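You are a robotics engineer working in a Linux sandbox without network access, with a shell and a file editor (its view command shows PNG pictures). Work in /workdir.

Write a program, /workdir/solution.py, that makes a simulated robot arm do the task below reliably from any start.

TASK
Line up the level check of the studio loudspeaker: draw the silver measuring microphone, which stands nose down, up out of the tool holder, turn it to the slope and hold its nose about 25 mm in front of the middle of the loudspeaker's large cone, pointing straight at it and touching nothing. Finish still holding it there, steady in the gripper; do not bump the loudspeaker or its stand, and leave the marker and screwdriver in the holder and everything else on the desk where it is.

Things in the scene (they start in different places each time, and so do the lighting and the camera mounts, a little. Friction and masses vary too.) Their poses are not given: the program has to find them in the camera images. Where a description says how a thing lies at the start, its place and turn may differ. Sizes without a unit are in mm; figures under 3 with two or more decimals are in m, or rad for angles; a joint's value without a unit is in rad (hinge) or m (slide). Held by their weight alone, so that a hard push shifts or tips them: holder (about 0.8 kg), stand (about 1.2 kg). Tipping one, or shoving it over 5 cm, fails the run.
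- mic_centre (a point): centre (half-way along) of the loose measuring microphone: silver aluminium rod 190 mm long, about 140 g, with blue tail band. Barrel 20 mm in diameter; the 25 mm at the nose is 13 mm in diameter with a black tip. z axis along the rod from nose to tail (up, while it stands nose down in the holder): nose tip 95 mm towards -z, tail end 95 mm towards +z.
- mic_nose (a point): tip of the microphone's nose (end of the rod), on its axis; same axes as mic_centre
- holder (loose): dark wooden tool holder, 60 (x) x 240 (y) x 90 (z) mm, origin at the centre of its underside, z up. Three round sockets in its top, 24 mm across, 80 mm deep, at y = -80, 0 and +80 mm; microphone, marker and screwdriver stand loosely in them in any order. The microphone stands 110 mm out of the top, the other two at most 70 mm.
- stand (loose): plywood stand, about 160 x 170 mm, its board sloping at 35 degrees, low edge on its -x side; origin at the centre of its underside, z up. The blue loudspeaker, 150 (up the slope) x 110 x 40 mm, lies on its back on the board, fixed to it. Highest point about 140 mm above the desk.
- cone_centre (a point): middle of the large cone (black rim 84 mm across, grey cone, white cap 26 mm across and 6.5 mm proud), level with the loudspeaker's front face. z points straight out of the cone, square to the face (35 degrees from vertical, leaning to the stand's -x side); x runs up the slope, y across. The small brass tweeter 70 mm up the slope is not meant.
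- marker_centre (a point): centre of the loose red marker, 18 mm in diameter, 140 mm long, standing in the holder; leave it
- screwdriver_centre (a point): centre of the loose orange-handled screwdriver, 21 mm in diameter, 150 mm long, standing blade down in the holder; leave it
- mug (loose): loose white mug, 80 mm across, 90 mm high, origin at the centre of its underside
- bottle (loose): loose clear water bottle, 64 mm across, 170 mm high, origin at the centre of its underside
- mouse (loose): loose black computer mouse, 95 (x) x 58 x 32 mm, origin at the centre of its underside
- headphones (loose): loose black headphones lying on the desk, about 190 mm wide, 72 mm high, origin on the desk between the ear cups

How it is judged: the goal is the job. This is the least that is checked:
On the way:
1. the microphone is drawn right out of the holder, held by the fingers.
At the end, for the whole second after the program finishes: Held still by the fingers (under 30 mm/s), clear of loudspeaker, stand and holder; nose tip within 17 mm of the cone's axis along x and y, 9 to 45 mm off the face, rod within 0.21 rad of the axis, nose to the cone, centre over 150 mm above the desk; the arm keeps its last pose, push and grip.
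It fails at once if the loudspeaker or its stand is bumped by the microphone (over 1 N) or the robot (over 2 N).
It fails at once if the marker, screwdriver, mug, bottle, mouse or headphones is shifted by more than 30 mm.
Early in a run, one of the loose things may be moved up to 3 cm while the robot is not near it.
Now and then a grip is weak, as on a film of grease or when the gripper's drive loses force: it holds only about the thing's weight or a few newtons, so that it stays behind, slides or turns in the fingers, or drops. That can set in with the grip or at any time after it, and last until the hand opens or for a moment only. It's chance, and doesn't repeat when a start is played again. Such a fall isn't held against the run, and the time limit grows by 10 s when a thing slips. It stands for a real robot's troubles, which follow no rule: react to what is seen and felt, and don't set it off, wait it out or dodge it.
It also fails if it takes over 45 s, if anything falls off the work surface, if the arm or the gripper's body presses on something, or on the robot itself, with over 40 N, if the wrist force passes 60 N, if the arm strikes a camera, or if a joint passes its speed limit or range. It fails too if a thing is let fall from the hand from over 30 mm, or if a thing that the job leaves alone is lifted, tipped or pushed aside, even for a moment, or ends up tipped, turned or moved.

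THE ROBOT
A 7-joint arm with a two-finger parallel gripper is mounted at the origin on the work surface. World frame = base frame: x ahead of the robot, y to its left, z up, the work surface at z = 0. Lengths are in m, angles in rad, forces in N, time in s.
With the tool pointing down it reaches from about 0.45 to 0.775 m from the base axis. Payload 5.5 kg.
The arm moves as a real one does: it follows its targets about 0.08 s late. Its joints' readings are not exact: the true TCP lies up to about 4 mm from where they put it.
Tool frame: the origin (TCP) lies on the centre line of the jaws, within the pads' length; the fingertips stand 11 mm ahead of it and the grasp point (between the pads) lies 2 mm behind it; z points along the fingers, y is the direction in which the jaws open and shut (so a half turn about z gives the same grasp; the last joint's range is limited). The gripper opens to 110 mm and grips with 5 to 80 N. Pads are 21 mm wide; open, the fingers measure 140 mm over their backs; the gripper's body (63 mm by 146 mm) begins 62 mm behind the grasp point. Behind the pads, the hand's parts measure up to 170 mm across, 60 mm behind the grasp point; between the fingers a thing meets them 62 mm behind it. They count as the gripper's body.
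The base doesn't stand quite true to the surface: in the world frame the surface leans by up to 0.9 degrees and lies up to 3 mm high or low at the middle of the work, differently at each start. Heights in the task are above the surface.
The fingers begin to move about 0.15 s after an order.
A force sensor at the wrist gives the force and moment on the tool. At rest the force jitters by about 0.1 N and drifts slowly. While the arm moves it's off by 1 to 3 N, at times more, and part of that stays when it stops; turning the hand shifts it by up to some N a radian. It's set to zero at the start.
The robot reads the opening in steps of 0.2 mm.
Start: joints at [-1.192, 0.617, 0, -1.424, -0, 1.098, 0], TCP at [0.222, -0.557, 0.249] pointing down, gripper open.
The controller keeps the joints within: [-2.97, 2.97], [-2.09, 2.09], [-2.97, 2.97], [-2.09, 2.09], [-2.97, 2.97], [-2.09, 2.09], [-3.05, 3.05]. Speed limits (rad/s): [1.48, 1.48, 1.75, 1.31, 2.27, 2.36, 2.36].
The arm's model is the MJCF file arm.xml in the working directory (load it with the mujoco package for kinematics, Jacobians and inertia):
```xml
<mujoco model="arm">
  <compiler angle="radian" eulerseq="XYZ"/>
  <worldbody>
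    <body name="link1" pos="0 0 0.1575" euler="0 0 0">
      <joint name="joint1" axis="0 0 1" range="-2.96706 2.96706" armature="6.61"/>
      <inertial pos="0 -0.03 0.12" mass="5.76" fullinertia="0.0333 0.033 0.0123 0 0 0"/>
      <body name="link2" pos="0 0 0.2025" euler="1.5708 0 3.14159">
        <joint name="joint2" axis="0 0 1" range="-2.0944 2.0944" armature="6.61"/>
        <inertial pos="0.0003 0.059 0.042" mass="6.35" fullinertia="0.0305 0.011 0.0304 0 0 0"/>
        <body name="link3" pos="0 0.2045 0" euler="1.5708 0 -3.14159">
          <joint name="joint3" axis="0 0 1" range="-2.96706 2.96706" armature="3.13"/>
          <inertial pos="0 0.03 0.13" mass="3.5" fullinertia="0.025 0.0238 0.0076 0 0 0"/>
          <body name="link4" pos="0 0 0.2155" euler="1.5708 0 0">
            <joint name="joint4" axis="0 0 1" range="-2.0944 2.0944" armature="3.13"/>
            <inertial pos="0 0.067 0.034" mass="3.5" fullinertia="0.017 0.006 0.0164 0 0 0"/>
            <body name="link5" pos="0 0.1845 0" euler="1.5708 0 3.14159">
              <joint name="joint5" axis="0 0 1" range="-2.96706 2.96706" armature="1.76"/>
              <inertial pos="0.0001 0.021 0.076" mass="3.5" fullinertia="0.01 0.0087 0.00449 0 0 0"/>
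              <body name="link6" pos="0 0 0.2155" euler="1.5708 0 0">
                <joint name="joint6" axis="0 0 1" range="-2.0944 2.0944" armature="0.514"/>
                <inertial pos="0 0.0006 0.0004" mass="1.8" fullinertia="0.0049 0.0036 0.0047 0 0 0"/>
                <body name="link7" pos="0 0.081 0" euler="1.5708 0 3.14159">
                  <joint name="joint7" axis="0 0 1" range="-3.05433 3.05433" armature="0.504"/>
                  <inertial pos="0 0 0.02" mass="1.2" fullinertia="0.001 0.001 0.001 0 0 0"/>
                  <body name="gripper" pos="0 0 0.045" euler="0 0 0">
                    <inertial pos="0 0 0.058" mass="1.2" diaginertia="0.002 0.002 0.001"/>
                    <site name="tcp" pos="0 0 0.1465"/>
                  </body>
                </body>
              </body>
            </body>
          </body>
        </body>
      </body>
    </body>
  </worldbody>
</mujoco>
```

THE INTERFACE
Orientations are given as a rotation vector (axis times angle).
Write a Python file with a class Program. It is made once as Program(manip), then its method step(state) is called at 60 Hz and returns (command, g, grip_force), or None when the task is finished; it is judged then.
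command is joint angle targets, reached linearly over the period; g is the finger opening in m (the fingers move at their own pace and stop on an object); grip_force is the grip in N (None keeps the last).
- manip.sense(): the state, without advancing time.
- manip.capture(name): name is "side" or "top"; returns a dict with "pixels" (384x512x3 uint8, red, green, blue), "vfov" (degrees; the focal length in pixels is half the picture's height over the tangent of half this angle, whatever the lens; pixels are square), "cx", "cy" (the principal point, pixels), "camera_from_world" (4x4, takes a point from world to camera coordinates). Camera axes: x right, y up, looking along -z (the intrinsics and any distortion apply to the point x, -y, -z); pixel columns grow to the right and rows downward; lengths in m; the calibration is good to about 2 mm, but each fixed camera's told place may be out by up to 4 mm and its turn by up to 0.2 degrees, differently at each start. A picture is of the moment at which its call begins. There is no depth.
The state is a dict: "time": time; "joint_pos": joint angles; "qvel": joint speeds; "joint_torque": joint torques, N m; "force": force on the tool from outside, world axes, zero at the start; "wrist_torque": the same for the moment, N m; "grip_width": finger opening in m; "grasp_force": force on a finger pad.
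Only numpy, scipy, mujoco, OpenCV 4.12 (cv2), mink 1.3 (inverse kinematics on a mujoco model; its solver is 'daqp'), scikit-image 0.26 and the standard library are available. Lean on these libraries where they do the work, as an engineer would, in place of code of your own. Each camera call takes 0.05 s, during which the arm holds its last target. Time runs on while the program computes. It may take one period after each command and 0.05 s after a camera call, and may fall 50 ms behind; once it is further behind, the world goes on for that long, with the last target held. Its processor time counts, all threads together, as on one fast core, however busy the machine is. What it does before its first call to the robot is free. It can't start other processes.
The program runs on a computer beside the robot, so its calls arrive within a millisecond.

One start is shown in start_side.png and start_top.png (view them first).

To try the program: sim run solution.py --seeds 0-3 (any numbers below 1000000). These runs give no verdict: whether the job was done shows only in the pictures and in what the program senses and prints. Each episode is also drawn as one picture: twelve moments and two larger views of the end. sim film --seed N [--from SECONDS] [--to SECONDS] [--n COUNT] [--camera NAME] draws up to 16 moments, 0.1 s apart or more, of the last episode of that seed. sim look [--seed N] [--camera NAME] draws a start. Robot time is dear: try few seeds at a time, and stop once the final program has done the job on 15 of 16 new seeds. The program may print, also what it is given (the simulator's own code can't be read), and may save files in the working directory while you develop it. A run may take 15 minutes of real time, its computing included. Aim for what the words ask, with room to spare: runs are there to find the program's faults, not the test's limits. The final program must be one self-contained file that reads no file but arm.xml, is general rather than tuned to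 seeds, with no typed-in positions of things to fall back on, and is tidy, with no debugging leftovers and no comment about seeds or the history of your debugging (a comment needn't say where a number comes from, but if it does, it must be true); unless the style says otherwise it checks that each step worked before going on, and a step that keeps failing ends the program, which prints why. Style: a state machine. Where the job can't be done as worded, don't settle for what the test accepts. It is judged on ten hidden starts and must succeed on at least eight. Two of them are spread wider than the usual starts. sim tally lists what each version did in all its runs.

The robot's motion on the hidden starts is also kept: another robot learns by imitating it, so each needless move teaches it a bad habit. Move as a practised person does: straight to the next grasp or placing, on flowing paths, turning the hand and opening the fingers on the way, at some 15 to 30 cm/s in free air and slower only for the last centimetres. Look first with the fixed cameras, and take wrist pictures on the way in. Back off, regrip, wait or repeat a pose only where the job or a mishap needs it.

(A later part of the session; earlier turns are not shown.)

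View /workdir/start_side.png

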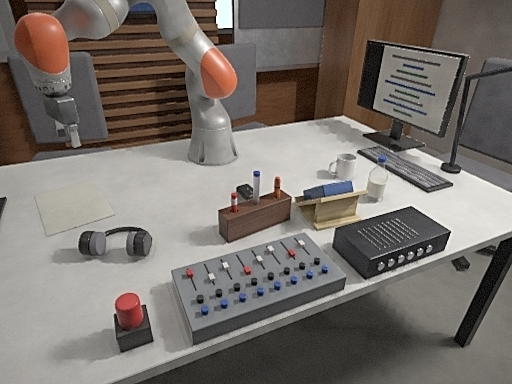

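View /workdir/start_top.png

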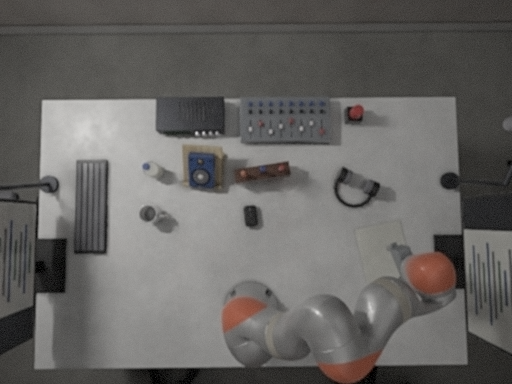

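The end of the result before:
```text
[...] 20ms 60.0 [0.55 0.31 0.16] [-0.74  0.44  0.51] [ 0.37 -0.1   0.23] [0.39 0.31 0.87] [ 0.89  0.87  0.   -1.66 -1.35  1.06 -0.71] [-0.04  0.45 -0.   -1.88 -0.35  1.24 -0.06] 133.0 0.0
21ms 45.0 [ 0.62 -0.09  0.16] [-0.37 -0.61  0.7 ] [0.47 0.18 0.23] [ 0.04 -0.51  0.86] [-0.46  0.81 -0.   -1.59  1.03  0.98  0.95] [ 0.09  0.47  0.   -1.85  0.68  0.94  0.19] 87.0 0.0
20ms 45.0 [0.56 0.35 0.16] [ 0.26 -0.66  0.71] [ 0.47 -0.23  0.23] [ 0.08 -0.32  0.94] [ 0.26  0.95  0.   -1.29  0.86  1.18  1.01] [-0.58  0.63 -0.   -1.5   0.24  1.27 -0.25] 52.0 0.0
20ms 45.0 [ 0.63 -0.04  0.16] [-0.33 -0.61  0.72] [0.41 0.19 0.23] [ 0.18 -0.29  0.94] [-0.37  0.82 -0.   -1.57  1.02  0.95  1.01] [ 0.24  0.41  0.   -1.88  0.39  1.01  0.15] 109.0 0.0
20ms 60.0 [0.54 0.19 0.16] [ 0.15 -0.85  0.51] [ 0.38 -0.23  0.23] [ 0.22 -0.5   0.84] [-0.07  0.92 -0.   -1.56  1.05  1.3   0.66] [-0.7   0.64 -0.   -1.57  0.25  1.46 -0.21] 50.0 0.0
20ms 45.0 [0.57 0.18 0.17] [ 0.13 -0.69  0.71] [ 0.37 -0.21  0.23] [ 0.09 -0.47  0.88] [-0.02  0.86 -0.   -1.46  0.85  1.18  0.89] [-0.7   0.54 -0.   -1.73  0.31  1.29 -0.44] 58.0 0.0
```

```bash
cd /workdir; cat > src/proto.py <<'E'
import pickle,time
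class Program:
    def __init__(s,manip):
        s.m=manip;s.arm=Arm();s.log=[];s.shots=[];s.gen=None;s.g=.11;s.f=20;s.tag=''
    def look(s,n):
        st=s.m.sense();sh=s.m.capture(n);s.shots.append((n,s.tag,st,sh));return Picture(sh,n,s.arm.spheres(st['joint_pos']))
    def wait(s,t):
        for _ in range(int(t*60)): yield
    def until(s,r):
        while s.mo.remaining>r: yield
    def run(s):
        s.q=s.st['joint_pos'].copy();s.mo=mo=Motion(s.arm.pose(s.q))
        sc=s.sc=Scene(s.look('top'),s.look('side'));rod=sc.standing_mic()
        grip,h=choose_grip([slanted_grip(a,.035) for a in np.radians(np.arange(-60,61,7.5))],rod,sc.before_cone(.025),s.q,sc.obstacles());s.grip=grip
        mo.add(h.shifted(.085*UP),.27,.55);s.g=.05;s.tag='approach'
        yield from s.until(1.0);s.look('side')
        yield from s.until(.35);print('holder',sc.recheck(sc.HOLDER,[s.look('side')]))
        mo.add(h,.14,.45,.35)
        yield from s.until(0);yield from s.wait(.2);s.tag='close';s.look('side');s.g=0;s.f=10
        yield from s.wait(.8);s.f=50
        yield from s.wait(.4);print('cone',sc.recheck(sc.CONE,[s.look('side'),s.look('top')]))
        s.tag='lift';mo.add(h.shifted(.185*UP),.22)
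        e=choose_hold(grip,sc.before_cone(.025),s.q,sc.obstacles());n=sc.before_cone(0).axis
        yield from s.until(.45);s.look('side');s.tag='carry'
        mo.add(e.shifted(.09*n),.25,.5,.45)
        yield from s.until(1.2);s.look('side')
        yield from s.until(.3);s.look('side');s.tag='in'
        mo.add(e,.1,.5,.3)
        yield from s.until(0);yield from s.wait(.3);s.tag='end';s.look('side');s.look('top');yield from s.wait(.3)
    def step(s,st):
        s.st=st
        if s.gen is None:s.gen=s.run()
        try: next(s.gen)
        except StopIteration:
            pickle.dump((s.log,s.shots,s.sc.x,s.sc.socket,tuple(s.grip)),open('data/r_%d.pkl'%time.time_ns(),'wb'));return None
        s.mo.clock+=PERIOD;s.q=s.arm.solve(s.mo.pose(),s.q)
        s.log.append((s.tag,st,s.q,s.g));return s.q,s.g,s.f
E
cat src/a_head.py src/b_vision.py src/d_arm.py src/proto.py > proto.py; sim run proto.py --seeds 0-3; ls pics data
```

```text
seed 0: ran (12.55 s)
  peaks (forces smoothed over 0.04 s; joint_speed as a share of its limit): {'wrist_N': 6.18, 'joint_speed': 0.41}
  printed:
    holder 0.0
    cone 0.01710534681736679
seed 1: ran (11.42 s)
  peaks (forces smoothed over 0.04 s; joint_speed as a share of its limit): {'wrist_N': 6.46, 'joint_speed': 0.43}
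  printed:
    holder 0.0
    cone 0.024985735170999984
seed 2: ran (12.83 s)
  peaks (forces smoothed over 0.04 s; joint_speed as a share of its limit): {'wrist_N': 6.01, 'joint_speed': 0.37}
  printed:
    holder 0.0
    cone 0.018481747749030983
seed 3: ran (11.97 s)
  peaks (forces smoothed over 0.04 s; joint_speed as a share of its limit): {'wrist_N': 5.77, 'joint_speed': 0.44}
  printed:
    holder 0.0
    cone 0.022351473115229475
seed 0 drawn, picture: /workdir/pics/film_16_0.png
seed 1 drawn, picture: /workdir/pics/film_16_1.png
seed 2 drawn, picture: /workdir/pics/film_16_2.png
seed 3 drawn, picture: /workdir/pics/film_16_3.png
4 run
data:
g_1799223619575213913.pkl
g_1799223619599859050.pkl
g_1799223619753366790.pkl
g_1799223619852309501.pkl
g_1799223642874436548.pkl
g_1799223643476566368.pkl
g_1799223643730039969.pkl
g_1799223643756327788.pkl
g_1799223646129901016.pkl
g_1799223646687610895.pkl
g_1799223646898285506.pkl
g_1799223647086987351.pkl
r_1799224053255631545.pkl
r_1799224053927190465.pkl
r_1799224054018428410.pkl
r_1799224055598937151.pkl

pics:
film_16_0.png
film_16_1.png
film_16_2.png
film_16_3.png
look_1.png
```

View /workdir/pics/film_16_0.png

```bash
cd /workdir; python -c "import matplotlib" ; cat > t_log.py <<'E'
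import pickle,glob,time,sys
exec(''.join(open('src/'+f).read() for f in('a_head.py','b_vision.py','d_arm.py')))
np.set_printoptions(precision=2,suppress=True,linewidth=200);arm=Arm()
rows=[]
for f in sorted(glob.glob('data/r_*.pkl')):
    log,shots,x,sock,grip=pickle.load(open(f,'rb'));grip=Rod(*grip);r=[]
    for n,tag,st,sh in shots[4:]:
        if tag=='close' and n=='top':continue
        p=Picture(sh,n,None);h=arm.pose(st['joint_pos']);rod=grip.to_world(h);sft=x[Scene.SHIFT[n]]
        c=p.project(rod.point(.11)).astype(int)-[32,55]
        im=cv2.resize(sh['pixels'][c[1]:c[1]+110,c[0]:c[0]+64],None,fx=4,fy=4,interpolation=cv2.INTER_CUBIC)
        for u in p.project(rod.point(np.array([0,.025,.09,.155,.19])))+sft: cv2.circle(im,((u-c+.5)*4).astype(int),2,(0,255,0),-1)
        r.append(im)
    rows.append(np.hstack(r))
cv2.imwrite('v.png',np.vstack(rows)[...,::-1])
E
python t_log.py
```

View /workdir/v.png

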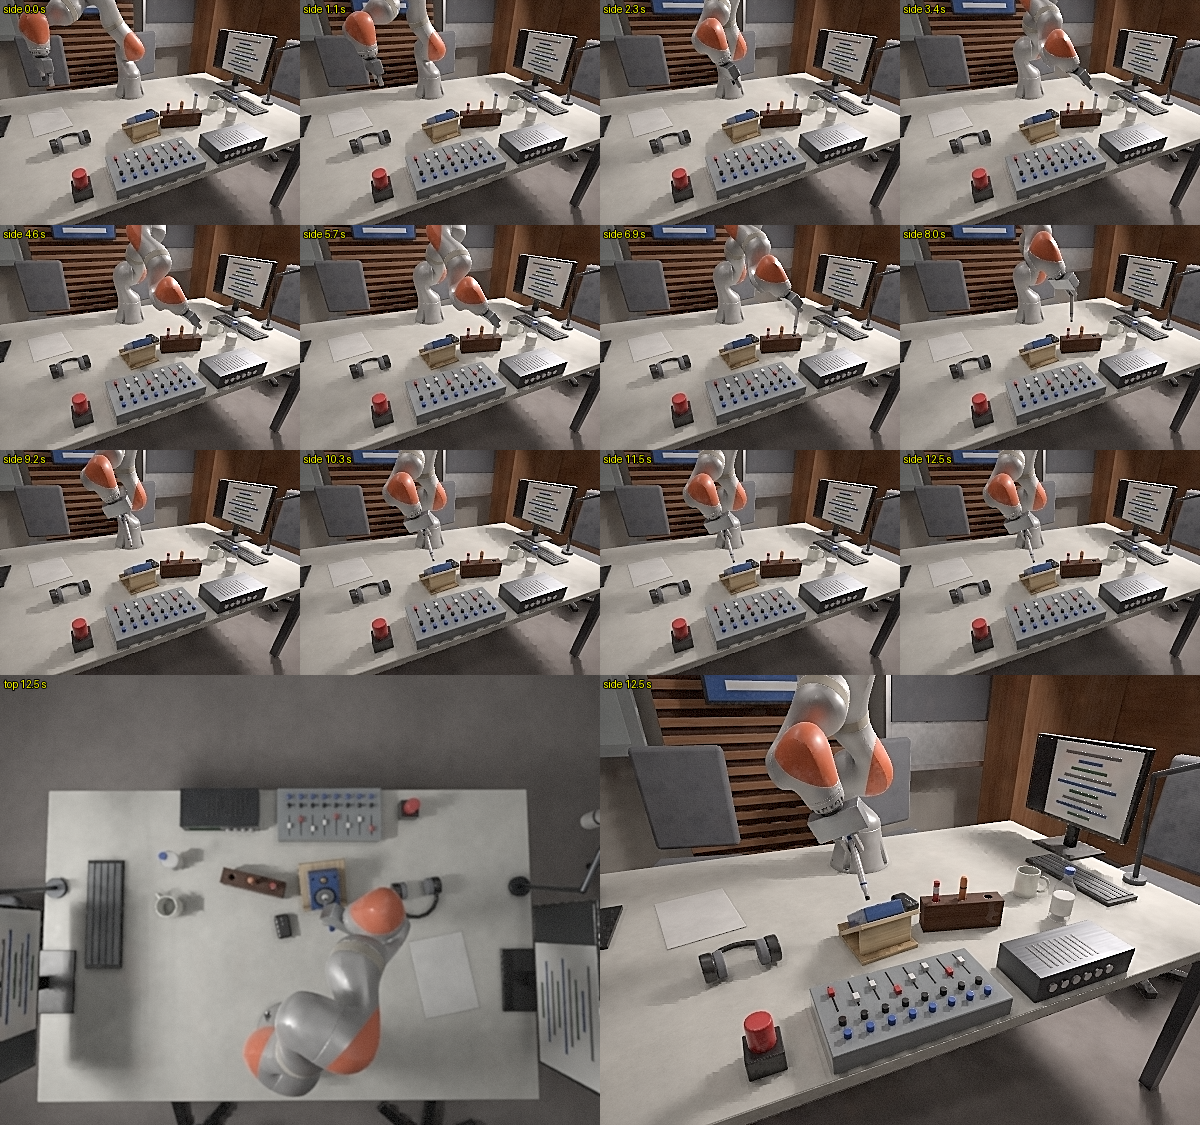

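```text
Traceback (most recent call last):
  File "<string>", line 1, in <module>
    import matplotlib
ModuleNotFoundError: No module named 'matplotlib'
```

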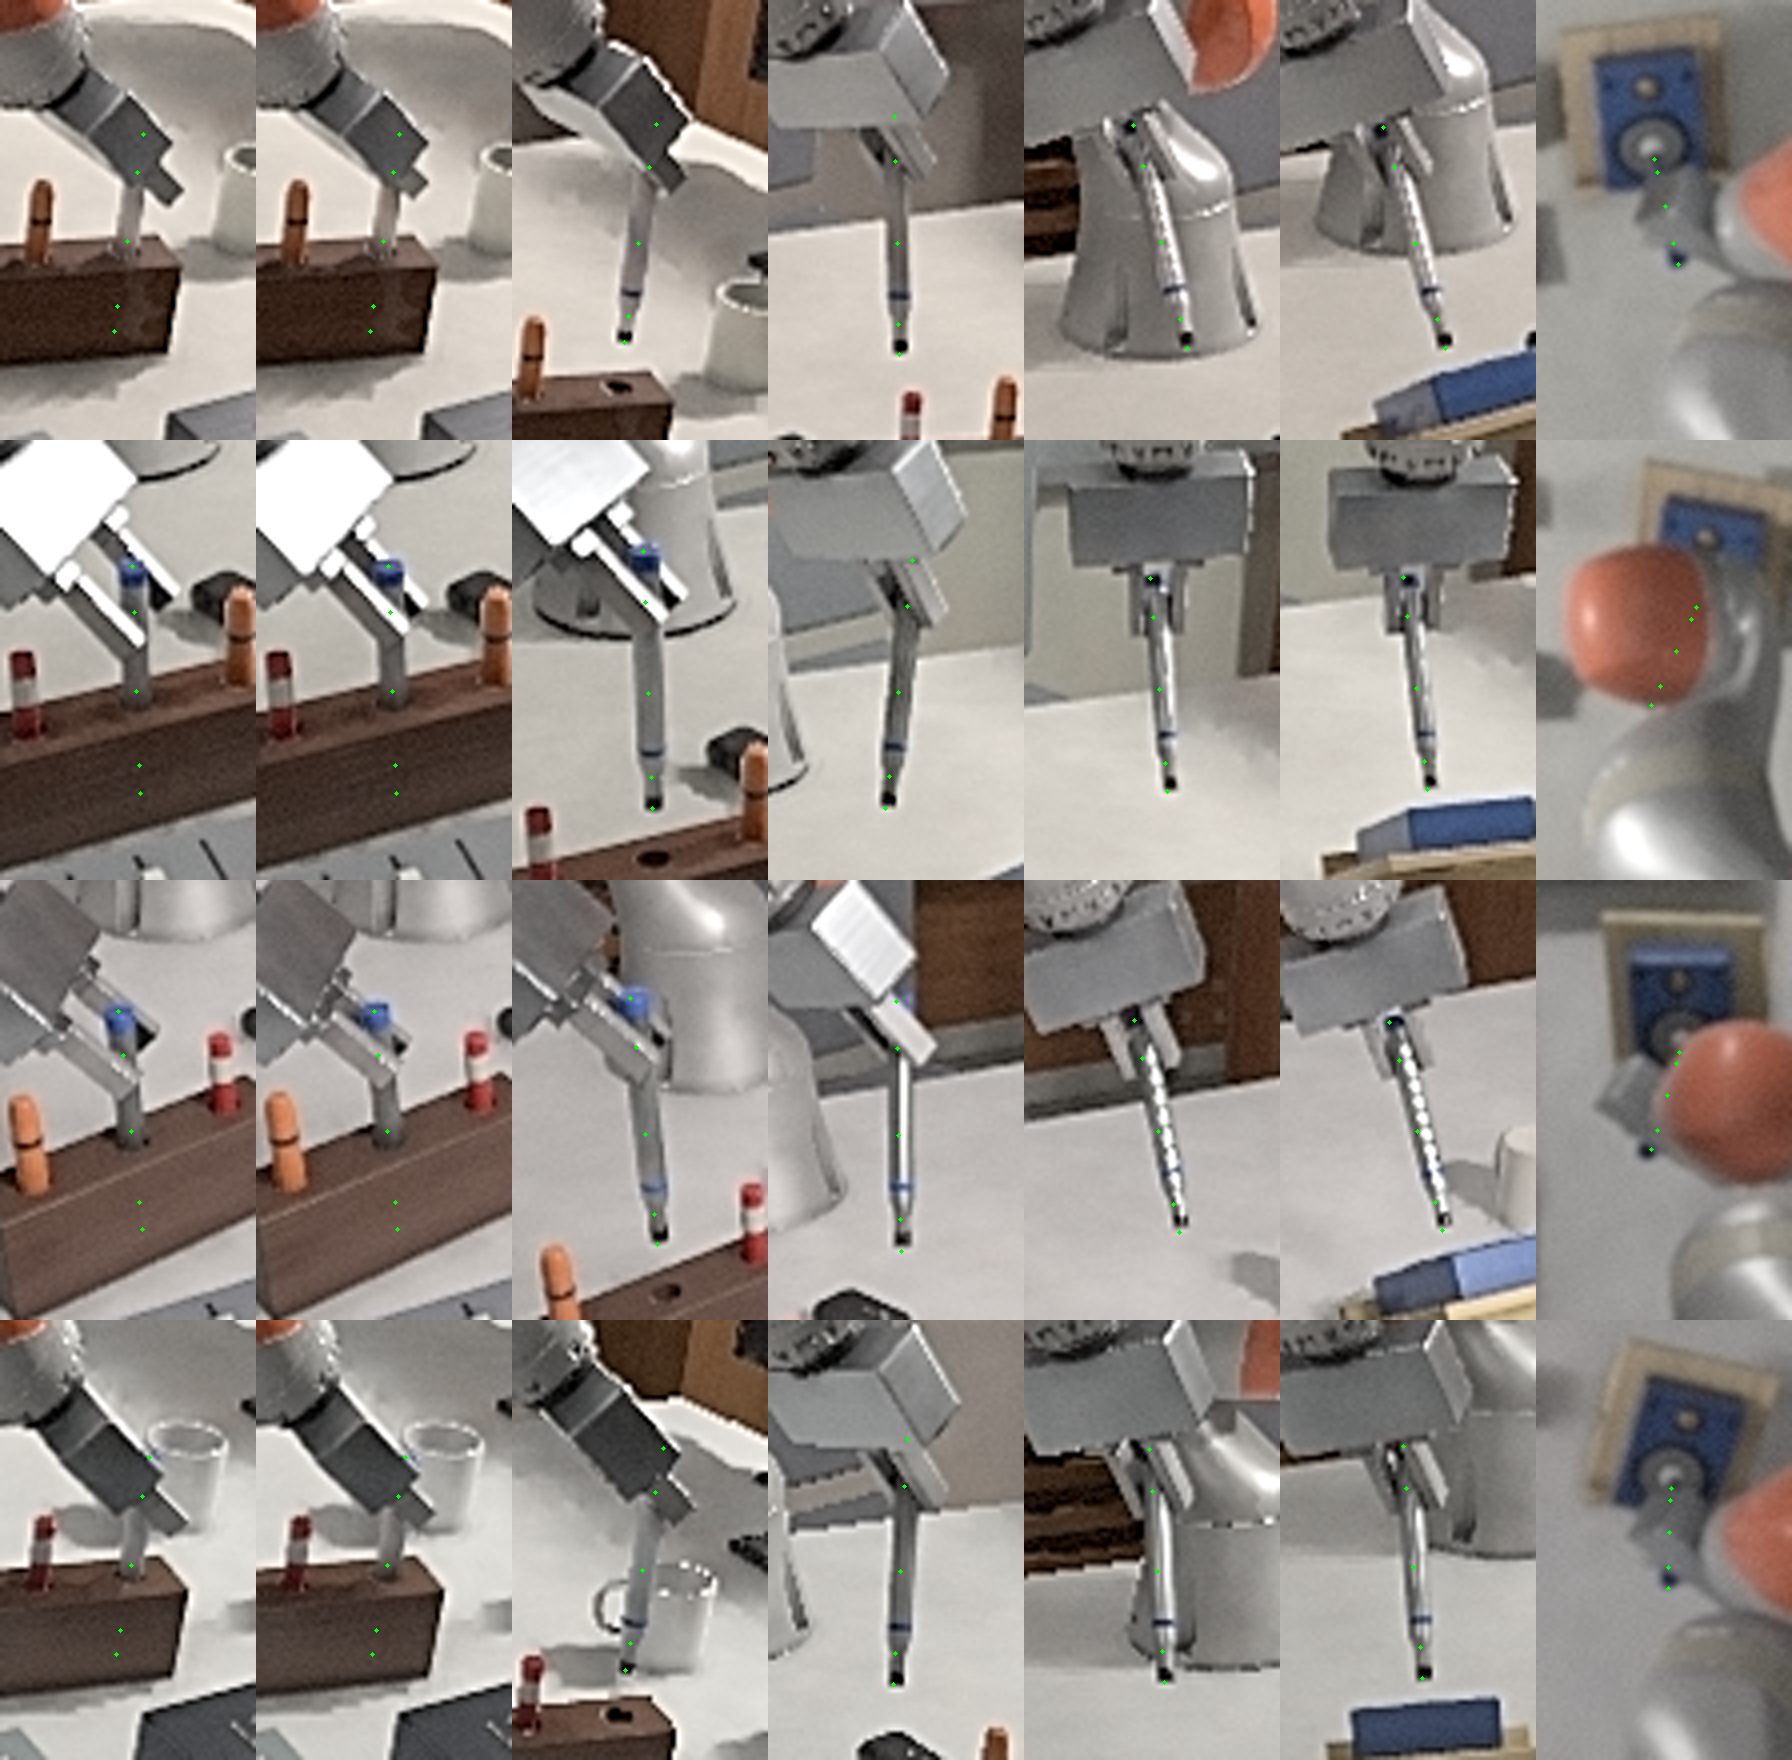

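```bash
cd /workdir; cat > plot.py <<'E'
import numpy as np,cv2
def plot(t,Y,title,w=900,h=200,lim=None):
    Y=np.array(Y,float).reshape(len(t),-1);im=np.full((h,w,3),255,np.uint8);lo,hi=lim or (Y.min(),Y.max()+1e-9);t=np.array(t)
    X=(t-t[0])/(t[-1]-t[0])*(w-1)
    for s in range(int(t[0]),int(t[-1])+1):
        x=int((s-t[0])/(t[-1]-t[0])*(w-1));cv2.line(im,(x,0),(x,h),(225,225,225));cv2.putText(im,str(s),(x,h-3),0,.35,(0,0,0))
    y0=int((hi)/(hi-lo)*(h-1));cv2.line(im,(0,y0),(w,y0),(200,200,200))
    for y,c in zip(Y.T,[(0,0,255),(0,160,0),(255,0,0),(0,0,0),(200,0,200),(0,160,200),(160,160,0)]):
        cv2.polylines(im,[np.c_[X,(hi-y)/(hi-lo)*(h-1)].astype(np.int32)],False,c)
    cv2.putText(im,'%s [%.3f %.3f]'%(title,lo,hi),(3,12),0,.45,(0,0,0));cv2.line(im,(0,h-1),(w,h-1),(0,0,0));return im
E
cat > t_log2.py <<'E'
import pickle,glob,time,sys
from plot import plot
exec(''.join(open('src/'+f).read() for f in('a_head.py','b_vision.py','d_arm.py')))
np.set_printoptions(precision=2,suppress=True,linewidth=200);arm=Arm()
cols=[];ims=[]
for f in sorted(glob.glob('data/r_*.pkl')):
    log,shots,x,sock,grip=pickle.load(open(f,'rb'))
    S=[l[1] for l in log];t=[s['time'] for s in S];H=[arm.pose(s['joint_pos']) for s in S]
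    v=[np.linalg.norm(arm.pose(s['joint_pos']+s['qvel']*1e-3).p-h.p)*1e3 for s,h in zip(S,H)]
    cols.append(np.vstack([plot(t,v,'speed'),plot(t,[s['force'] for s in S],'F'),plot(t,[s['wrist_torque'] for s in S],'M'),plot(t,[[s['grip_width']*1e3,s['grasp_force']] for s in S],'grip')]))
    print([(round(s['time'],2),round(s['grip_width']*1e3,1),round(s['grasp_force'],1)) for l,s in zip(log,S) if l[0]=='close'][:72:3])
    print(np.round([(a,b-a) for a,b in zip(t,t[1:]) if b-a>.02],3).tolist())
    sd=[s for s in shots if s[0]=='side'];r=[]
    for a,b in zip(sd[:4],sd[1:5]): r.append(cv2.absdiff(a[3]['pixels'],b[3]['pixels'])[130:280,150:450]*2)
    ims.append(np.hstack(r));print([round(s[2]['time'],2) for s in sd])
cv2.imwrite('v.png',np.vstack([np.hstack(cols[:2]),np.hstack(cols[2:4])]));cv2.imwrite('v2.png',np.vstack(ims)[...,::-1])
E
python t_log2.py
```

View /workdir/v.png

View /workdir/v2.png

```text
[(4.83, 49.9, 0.0), (4.93, 49.9, 0.0), (4.98, 49.9, 0.0), (5.03, 49.9, 0.0), (5.08, 40.9, 0.0), (5.13, 24.0, 0.0), (5.18, 19.8, 10.0), (5.23, 19.8, 10.0), (5.28, 19.8, 10.0), (5.33, 19.8, 10.0), (5.38, 19.8, 10.0), (5.43, 19.8, 10.0), (5.48, 19.8, 10.0), (5.53, 19.8, 10.0), (5.58, 19.8, 10.0), (5.63, 19.8, 10.0), (5.68, 19.8, 10.0), (5.73, 19.0, 50.0), (5.78, 19.0, 50.0), (5.83, 19.0, 50.0), (5.88, 19.0, 50.0), (5.93, 19.0, 50.0), (5.98, 19.0, 50.0), (6.03, 19.0, 50.0)]
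[[0.0, 0.117], [2.817, 0.067], [3.517, 0.067], [4.833, 0.067], [6.083, 0.117], [7.033, 0.067], [8.133, 0.067], [9.083, 0.067], [10.85, 0.117]]
[0.05, 2.82, 3.52, 4.83, 6.08, 7.03, 8.13, 9.08, 10.85]
[(3.75, 49.9, 0.0), (3.85, 49.9, 0.0), (3.9, 49.9, 0.0), (3.95, 49.9, 0.0), (4.0, 40.9, 0.0), (4.05, 24.0, 0.0), (4.1, 19.8, 10.0), (4.15, 19.8, 10.0), (4.2, 19.8, 10.0), (4.25, 19.8, 10.0), (4.3, 19.8, 10.0), (4.35, 19.8, 10.0), (4.4, 19.8, 10.0), (4.45, 19.8, 10.0), (4.5, 19.8, 10.0), (4.55, 19.8, 10.0), (4.6, 19.8, 10.0), (4.65, 19.1, 49.9), (4.7, 19.1, 49.9), (4.75, 19.1, 49.9), (4.8, 19.1, 49.9), (4.85, 19.1, 49.9), (4.9, 19.1, 49.9), (4.95, 19.1, 49.9)]
[[0.0, 0.117], [1.733, 0.067], [2.433, 0.067], [3.75, 0.067], [5.0, 0.117], [5.95, 0.067], [7.55, 0.067], [8.5, 0.067], [10.267, 0.117]]
[0.05, 1.73, 2.43, 3.75, 5.0, 5.95, 7.55, 8.5, 10.27]
[(3.55, 49.9, 0.0), (3.65, 49.9, 0.0), (3.7, 49.9, 0.0), (3.75, 49.9, 0.0), (3.8, 40.9, 0.0), (3.85, 24.0, 0.0), (3.9, 20.1, 9.8), (3.95, 20.1, 9.8), (4.0, 20.1, 9.8), (4.05, 20.1, 10.0), (4.1, 19.8, 10.0), (4.15, 19.8, 10.0), (4.2, 19.8, 10.0), (4.25, 19.8, 10.0), (4.3, 19.8, 10.0), (4.35, 19.8, 10.0), (4.4, 19.8, 10.0), (4.45, 19.1, 50.0), (4.5, 19.1, 50.0), (4.55, 19.1, 50.0), (4.6, 19.1, 50.0), (4.65, 19.1, 50.0), (4.7, 19.1, 50.0), (4.75, 19.1, 50.0)]
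[[0.0, 0.117], [1.533, 0.067], [2.233, 0.067], [3.55, 0.067], [4.8, 0.117], [5.75, 0.067], [7.0, 0.067], [7.95, 0.067], [9.717, 0.117]]
[0.05, 1.53, 2.23, 3.55, 4.8, 5.75, 7.0, 7.95, 9.72]
[(4.88, 49.9, 0.0), (4.98, 49.9, 0.0), (5.03, 49.9, 0.0), (5.08, 49.9, 0.0), (5.13, 40.9, 0.0), (5.18, 24.0, 0.0), (5.23, 19.6, 10.0), (5.28, 19.6, 10.0), (5.33, 19.6, 10.0), (5.38, 19.6, 10.0), (5.43, 19.6, 10.0), (5.48, 19.6, 10.0), (5.53, 19.6, 10.0), (5.58, 19.6, 10.0), (5.63, 19.6, 10.0), (5.68, 19.6, 10.0), (5.73, 19.6, 10.0), (5.78, 19.0, 50.0), (5.83, 19.0, 50.0), (5.88, 19.0, 50.0), (5.93, 19.0, 50.0), (5.98, 19.0, 50.0), (6.03, 19.0, 50.0), (6.08, 19.0, 50.0)]
[[0.0, 0.117], [2.867, 0.067], [3.567, 0.067], [4.883, 0.067], [6.133, 0.117], [7.083, 0.067], [8.417, 0.067], [9.367, 0.067], [11.133, 0.117]]
[0.05, 2.87, 3.57, 4.88, 6.13, 7.08, 8.42, 9.37, 11.13]
```

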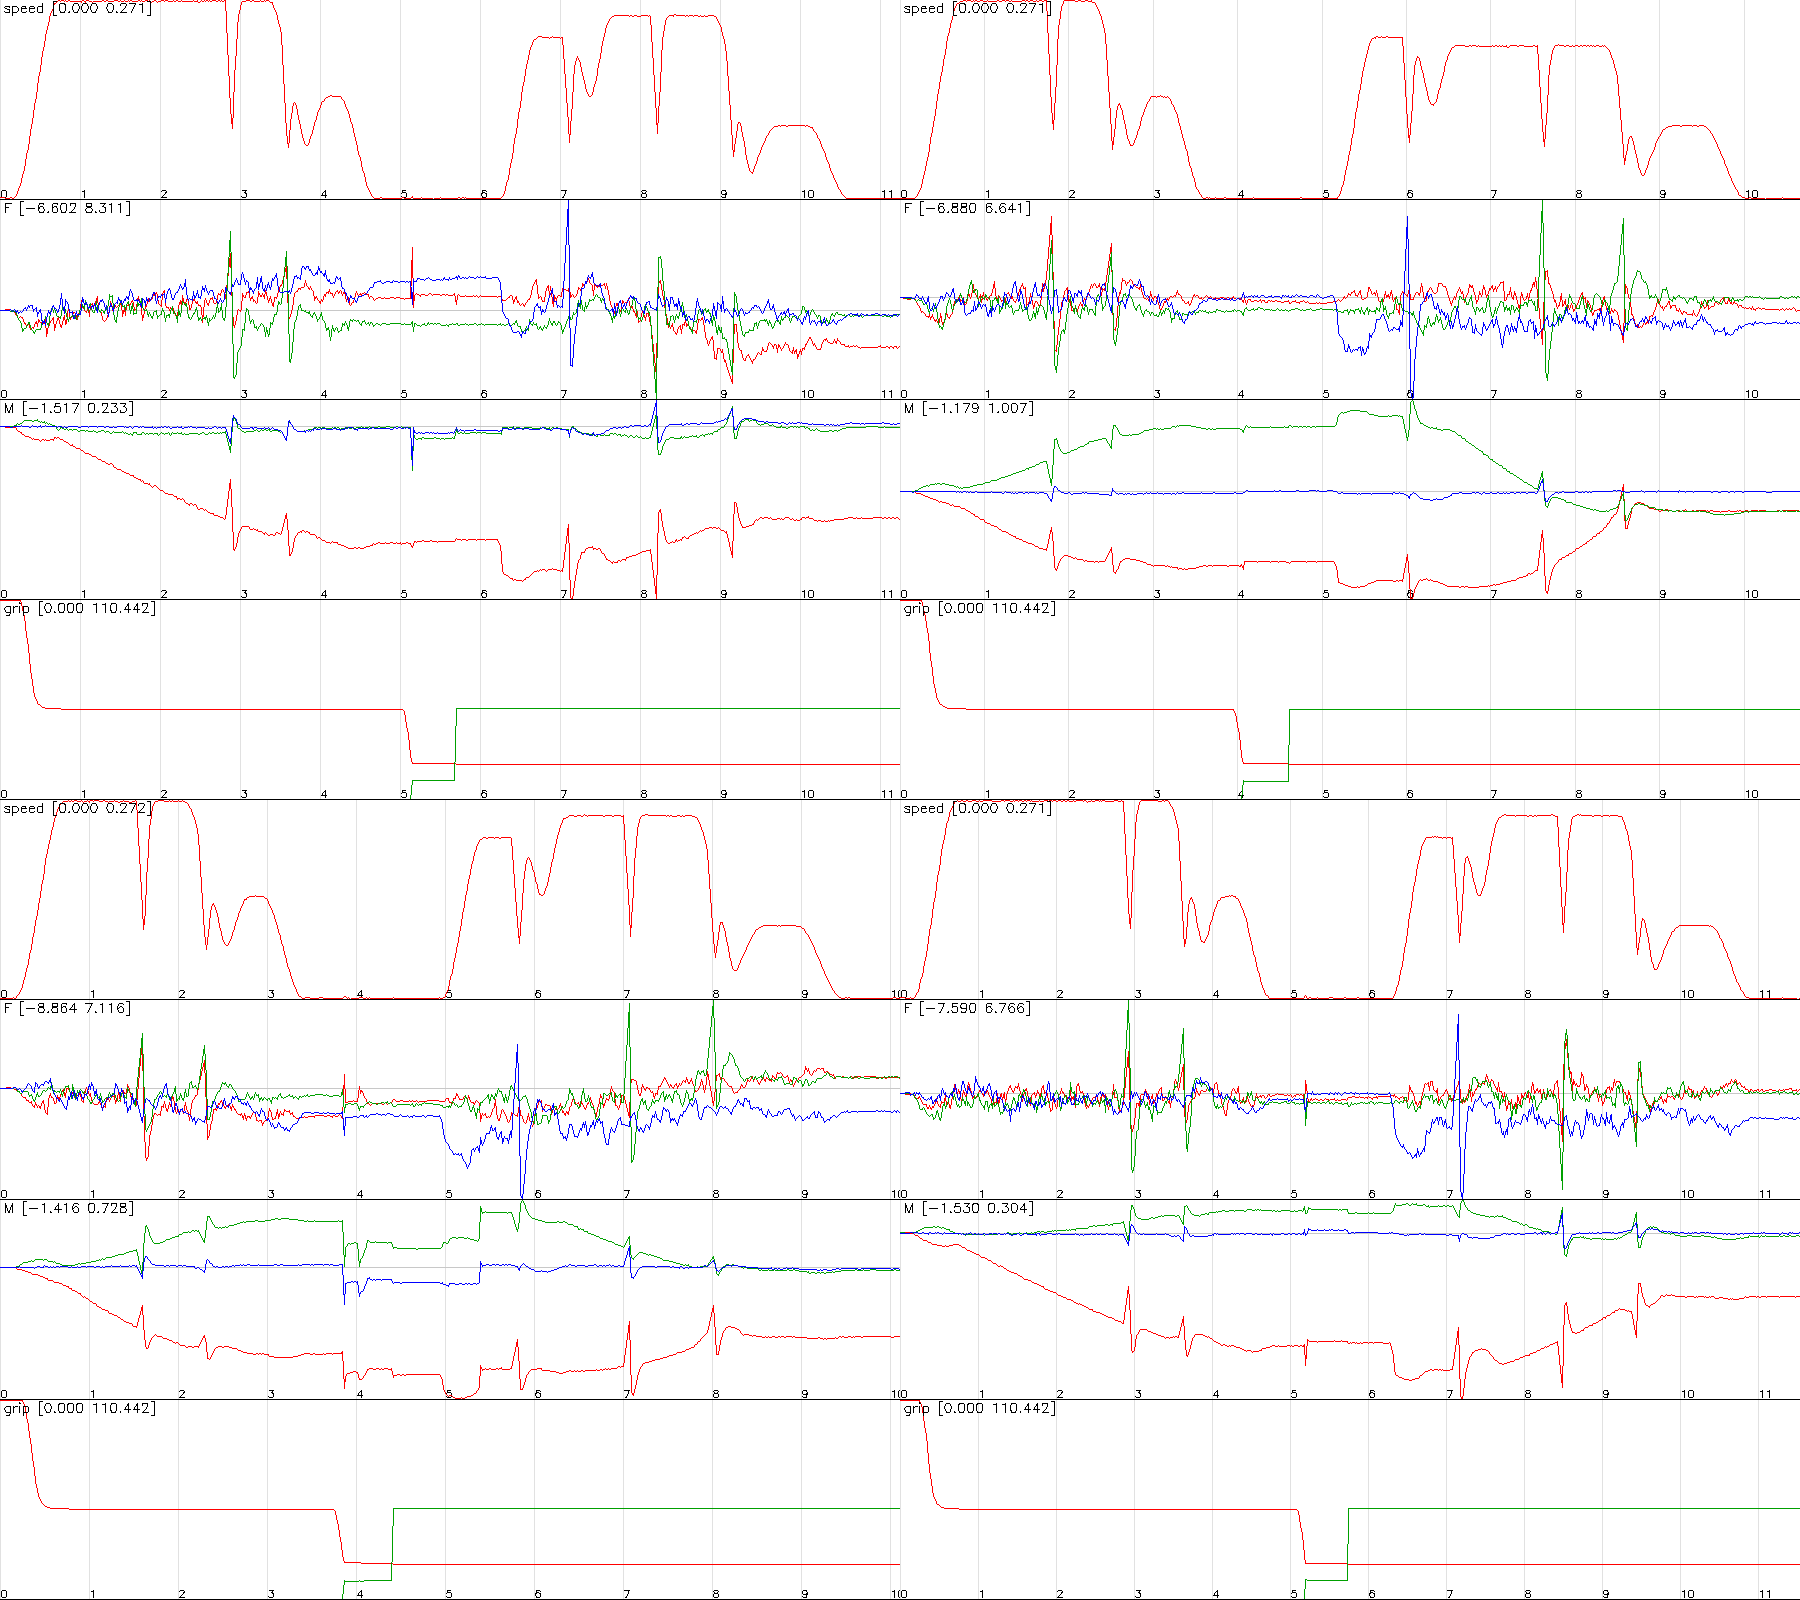

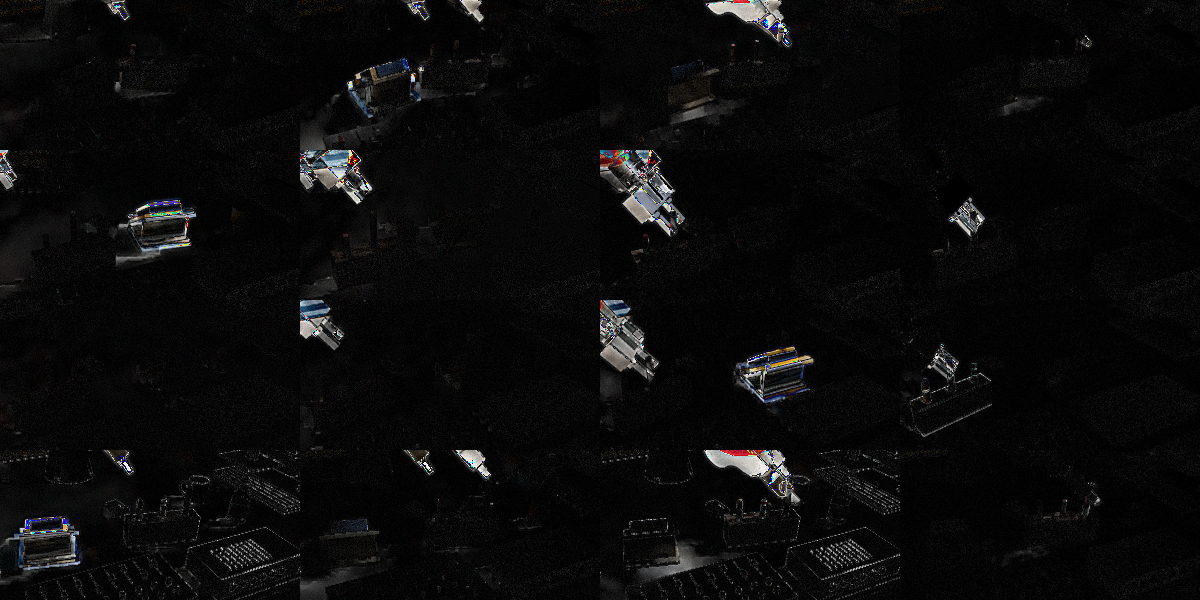

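```bash
cd /workdir; cat > t_mom.py <<'E'
import pickle,glob,time,sys
from plot import plot
exec(''.join(open('src/'+f).read() for f in('a_head.py','b_vision.py','d_arm.py')))
np.set_printoptions(precision=4,suppress=True,linewidth=200);arm=Arm()
def sk(v): return np.array([[0,-v[2],v[1]],[v[2],0,-v[0]],[-v[1],v[0],0]])
cols=[]
for f in sorted(glob.glob('data/r_*.pkl')):
    log,shots,x,sock,grip=pickle.load(open(f,'rb'));grip=Rod(*grip)
    S=[l[1] for l in log];t=np.array([s['time'] for s in S]);H=[arm.pose(s['joint_pos']) for s in S];tag=np.array([l[0] for l in log])
    M=np.array([s['wrist_torque'] for s in S]);G=np.array([0,0,-9.81])
    P=np.array([h.to_world(np.array([0,0,-.09])) for h in H])
    V=np.array([(arm.pose(s['joint_pos']+s['qvel']*1e-3).to_world(np.array([0,0,-.09]))-p)*1e3 for s,p in zip(S,P)]);A=np.gradient(V,t,axis=0)
    from scipy.ndimage import uniform_filter1d,maximum_filter1d
    calm=maximum_filter1d(np.linalg.norm(uniform_filter1d(A,3,axis=0),axis=1),7)<.15
    B=np.array([-sk(G-a)@h.R+sk(G)@H[0].R for h,a in zip(H,uniform_filter1d(A,3,axis=0))])
    gs=[i for i,s in enumerate(S) if s['grasp_force']>1][0]
    k=calm&(np.arange(len(t))<gs-3)
    c=np.linalg.lstsq(B[k].reshape(-1,3),M[k].ravel(),rcond=None)[0];r=M-B@c
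    k2=calm&np.isin(tag,['carry','in','end']);B2=np.array([-sk(G)@h.R for h in H])
    c2=np.linalg.lstsq(B2[k2].reshape(-1,3),r[k2].ravel(),rcond=None)[0];r2=r-(B2@c2)*(np.arange(len(t))>gs)[:,None]
    print(c,c2,'com',grip.point(.1),'rest',r[gs-15:gs-5].mean(0),r2[-15:].mean(0),r2[-15:].std(0))
    cols.append(plot(t,r2,'res',lim=(-.05,.05),h=300))
cv2.imwrite('v.png',np.vstack([np.hstack(cols[:2]),np.hstack(cols[2:4])]))
E
python t_mom.py
```

View /workdir/v.png

```text
[-0.0079  0.0303  0.1618] [-0.0419 -0.0161  0.0584] com [-0.0389  0.      0.0369] rest [ 0.0073  0.0033 -0.0148] [ 0.0578 -0.0025  0.0256] [0.0032 0.0028 0.0038]
[-0.045   0.074   0.2589] [-0.0846 -0.0522  0.0946] com [-0.0389  0.      0.0369] rest [-0.0003  0.0025 -0.0172] [ 0.1997 -0.1283  0.0008] [0.0038 0.0055 0.0025]
[ 0.0294 -0.067   0.0754] [0.0461 0.041  0.0318] com [-0.0389  0.      0.0369] rest [-0.0002 -0.0009  0.0287] [-0.1776  0.0542 -0.0127] [0.0022 0.003  0.0036]
[ 0.0091 -0.032   0.1272] [0.0167 0.0145 0.0288] com [-0.0389  0.      0.0369] rest [-0.0055  0.0006 -0.01  ] [-0.0556  0.0231 -0.0034] [0.0021 0.0033 0.0045]
```

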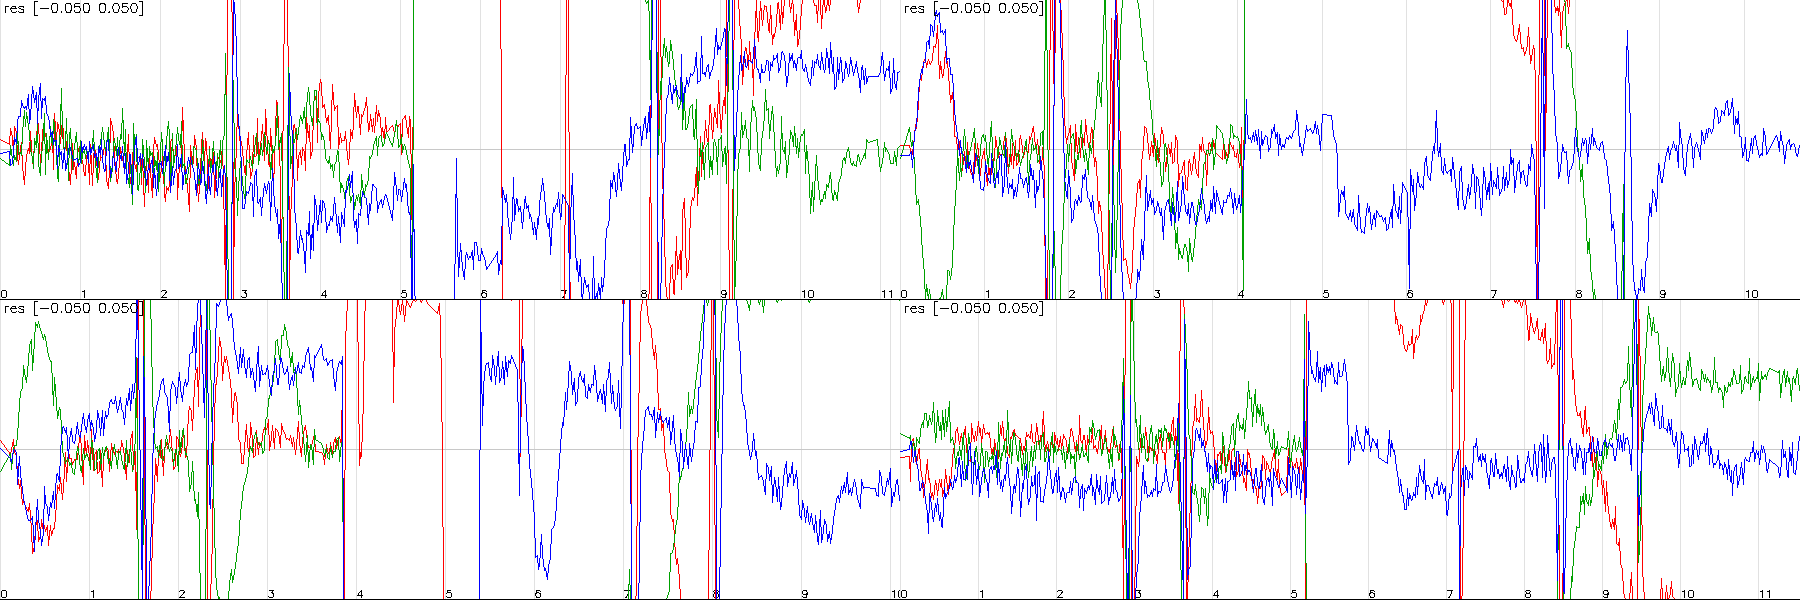

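```bash
cd /workdir; cat > t_tpl.py <<'E'
import pickle,glob,time,sys
exec(''.join(open('src/'+f).read() for f in('a_head.py','b_vision.py','d_arm.py')))
np.set_printoptions(precision=2,suppress=True,linewidth=200);arm=Arm();ims=[];G=[];Bd=[]
for f in sorted(glob.glob('data/r_*.pkl')):
    log,shots,x,sock,grip=pickle.load(open(f,'rb'));grip=Rod(*grip)
    for n,tag,st,sh in shots:
        if n!='side' or tag not in('lift','carry','end'):continue
        p=Picture(sh,n,None);rod=grip.to_world(arm.pose(st['joint_pos']));side=unit(np.cross(rod.axis,rod.nose-p.eye))
        t=p.project(rod.point(.004));w=t+grid(*[np.arange(-3,3.1,.25)]*2);k=p.sample(cv2.GaussianBlur(p.grey,(0,0),1),w).argmin();print(tag,w[k]-t-x[5:7])
        P=rod.point(np.arange(.17,-.025,-.0005))[:,None]+np.arange(-.025,.025,.0005)[:,None]*side;u=p.project(P)+w[k]-t
        ims.append(p.sample(sh['pixels'],u));G.append(p.sample(p.grey,u));Bd.append(p.sample(p.band,u))
ims.append(np.mean(ims,0).astype(np.uint8));cv2.imwrite('v.png',np.hstack(ims)[...,::-1])
G=np.mean(G,0)[::-1];Bd=np.mean(Bd,0)[::-1]
for i in range(24,160,4):print(round((i-49)*.5),G[i,50].round(2),Bd[i,50].round(3),G[i,22:80:4])
E
python t_tpl.py
```

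View /workdir/v.png

```text
lift [ 0.38 -0.95]
carry [ 0.63 -0.95]
carry [-0.12 -1.45]
end [ 0.38 -1.45]
lift [ 0.45 -0.41]
carry [ 0.95 -1.16]
carry [ 0.7  -1.16]
end [ 0.7  -0.91]
lift [ 1.12 -1.43]
carry [ 0.37 -1.93]
carry [-0.13 -1.43]
end [ 0.12 -1.93]
lift [-0.04  0.14]
carry [ 0.96 -0.36]
carry [ 0.46 -0.86]
end [ 0.71 -0.11]
-12 1.16 0.004 [1.17 1.17 1.16 1.16 1.16 1.16 1.16 1.16 1.16 1.15 1.15 1.14 1.13 1.13 1.13]
-10 1.16 0.003 [1.15 1.16 1.16 1.15 1.15 1.15 1.16 1.16 1.16 1.15 1.14 1.13 1.12 1.12 1.12]
-8 1.18 0.003 [1.15 1.15 1.15 1.16 1.17 1.17 1.18 1.18 1.17 1.16 1.15 1.13 1.12 1.11 1.11]
-6 1.2 0.003 [1.14 1.15 1.15 1.17 1.17 1.18 1.2  1.2  1.2  1.18 1.16 1.15 1.14 1.12 1.11]
-4 1.02 0.001 [1.14 1.15 1.16 1.16 1.12 1.06 1.03 1.02 1.03 1.05 1.09 1.13 1.15 1.13 1.12]
-2 0.73 -0.003 [1.14 1.15 1.16 1.13 1.01 0.83 0.75 0.73 0.74 0.78 0.91 1.07 1.15 1.14 1.12]
0 0.35 -0.006 [1.14 1.15 1.16 1.1  0.91 0.55 0.39 0.35 0.36 0.47 0.72 1.01 1.17 1.16 1.13]
2 0.08 -0.009 [1.14 1.15 1.16 1.08 0.85 0.37 0.15 0.08 0.11 0.26 0.61 0.98 1.18 1.17 1.13]
4 0.05 -0.015 [1.13 1.15 1.16 1.07 0.83 0.34 0.11 0.05 0.09 0.26 0.61 0.98 1.2  1.18 1.14]
6 0.12 -0.016 [1.12 1.14 1.15 1.07 0.85 0.42 0.21 0.12 0.16 0.3  0.64 0.98 1.19 1.18 1.14]
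8 0.29 -0.014 [1.11 1.14 1.14 1.1  0.93 0.61 0.39 0.29 0.29 0.4  0.69 1.   1.18 1.17 1.13]
10 0.55 -0.005 [1.11 1.13 1.14 1.13 1.06 0.85 0.66 0.55 0.49 0.56 0.78 1.03 1.18 1.16 1.12]
12 0.7 0.0 [1.11 1.12 1.14 1.15 1.1  0.95 0.8  0.7  0.62 0.66 0.83 1.04 1.17 1.14 1.11]
14 0.72 0.0 [1.11 1.12 1.13 1.16 1.12 0.98 0.82 0.72 0.65 0.7  0.85 1.03 1.15 1.13 1.1 ]
16 0.7 -0.0 [1.12 1.12 1.13 1.15 1.1  0.96 0.8  0.7  0.65 0.69 0.84 1.02 1.13 1.11 1.09]
18 0.68 -0.0 [1.11 1.11 1.12 1.14 1.08 0.94 0.78 0.68 0.64 0.68 0.83 1.02 1.11 1.09 1.08]
20 0.67 -0.001 [1.09 1.1  1.12 1.14 1.08 0.95 0.79 0.67 0.63 0.68 0.83 1.03 1.12 1.1  1.09]
22 0.66 -0.001 [1.07 1.08 1.11 1.12 1.06 0.95 0.78 0.66 0.61 0.67 0.83 1.04 1.14 1.12 1.1 ]
24 0.66 -0.001 [1.06 1.07 1.1  1.1  1.04 0.92 0.76 0.66 0.61 0.66 0.82 1.04 1.15 1.14 1.11]
26 0.65 0.0 [1.06 1.07 1.1  1.08 0.99 0.87 0.74 0.65 0.6  0.64 0.78 1.   1.14 1.16 1.13]
28 0.67 0.002 [1.06 1.08 1.1  1.06 0.95 0.85 0.74 0.67 0.61 0.62 0.74 0.95 1.12 1.17 1.14]
30 0.68 0.004 [1.07 1.09 1.1  1.06 0.95 0.85 0.76 0.68 0.63 0.61 0.69 0.88 1.07 1.16 1.14]
32 0.7 0.008 [1.07 1.09 1.1  1.06 0.95 0.87 0.78 0.7  0.65 0.61 0.66 0.81 1.   1.12 1.12]
34 0.74 0.012 [1.07 1.09 1.09 1.06 0.98 0.91 0.82 0.74 0.68 0.62 0.65 0.77 0.95 1.08 1.1 ]
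36 0.78 0.018 [1.08 1.09 1.08 1.06 1.   0.95 0.87 0.78 0.71 0.66 0.66 0.75 0.9  1.04 1.08]
38 0.8 0.026 [1.09 1.09 1.09 1.07 1.01 0.98 0.89 0.8  0.73 0.68 0.66 0.75 0.91 1.06 1.12]
40 0.75 0.037 [1.1  1.1  1.1  1.06 1.   0.96 0.85 0.75 0.68 0.64 0.62 0.73 0.93 1.11 1.16]
42 0.62 0.051 [1.09 1.09 1.05 0.95 0.87 0.81 0.71 0.62 0.55 0.5  0.49 0.64 0.89 1.12 1.17]
44 0.51 0.063 [1.09 1.07 1.   0.84 0.74 0.67 0.58 0.51 0.44 0.39 0.39 0.56 0.85 1.11 1.16]
46 0.46 0.069 [1.09 1.07 0.98 0.8  0.7  0.64 0.54 0.46 0.39 0.34 0.37 0.55 0.83 1.1  1.16]
48 0.58 0.058 [1.08 1.08 1.01 0.85 0.78 0.73 0.66 0.58 0.51 0.45 0.47 0.62 0.87 1.11 1.16]
50 0.72 0.044 [1.09 1.09 1.06 0.96 0.9  0.86 0.8  0.72 0.65 0.6  0.59 0.71 0.92 1.12 1.16]
52 0.78 0.034 [1.09 1.1  1.08 1.01 0.97 0.94 0.87 0.78 0.71 0.65 0.64 0.75 0.94 1.13 1.15]
54 0.78 0.026 [1.09 1.1  1.09 1.02 0.98 0.95 0.87 0.78 0.72 0.66 0.64 0.75 0.94 1.13 1.15]
```

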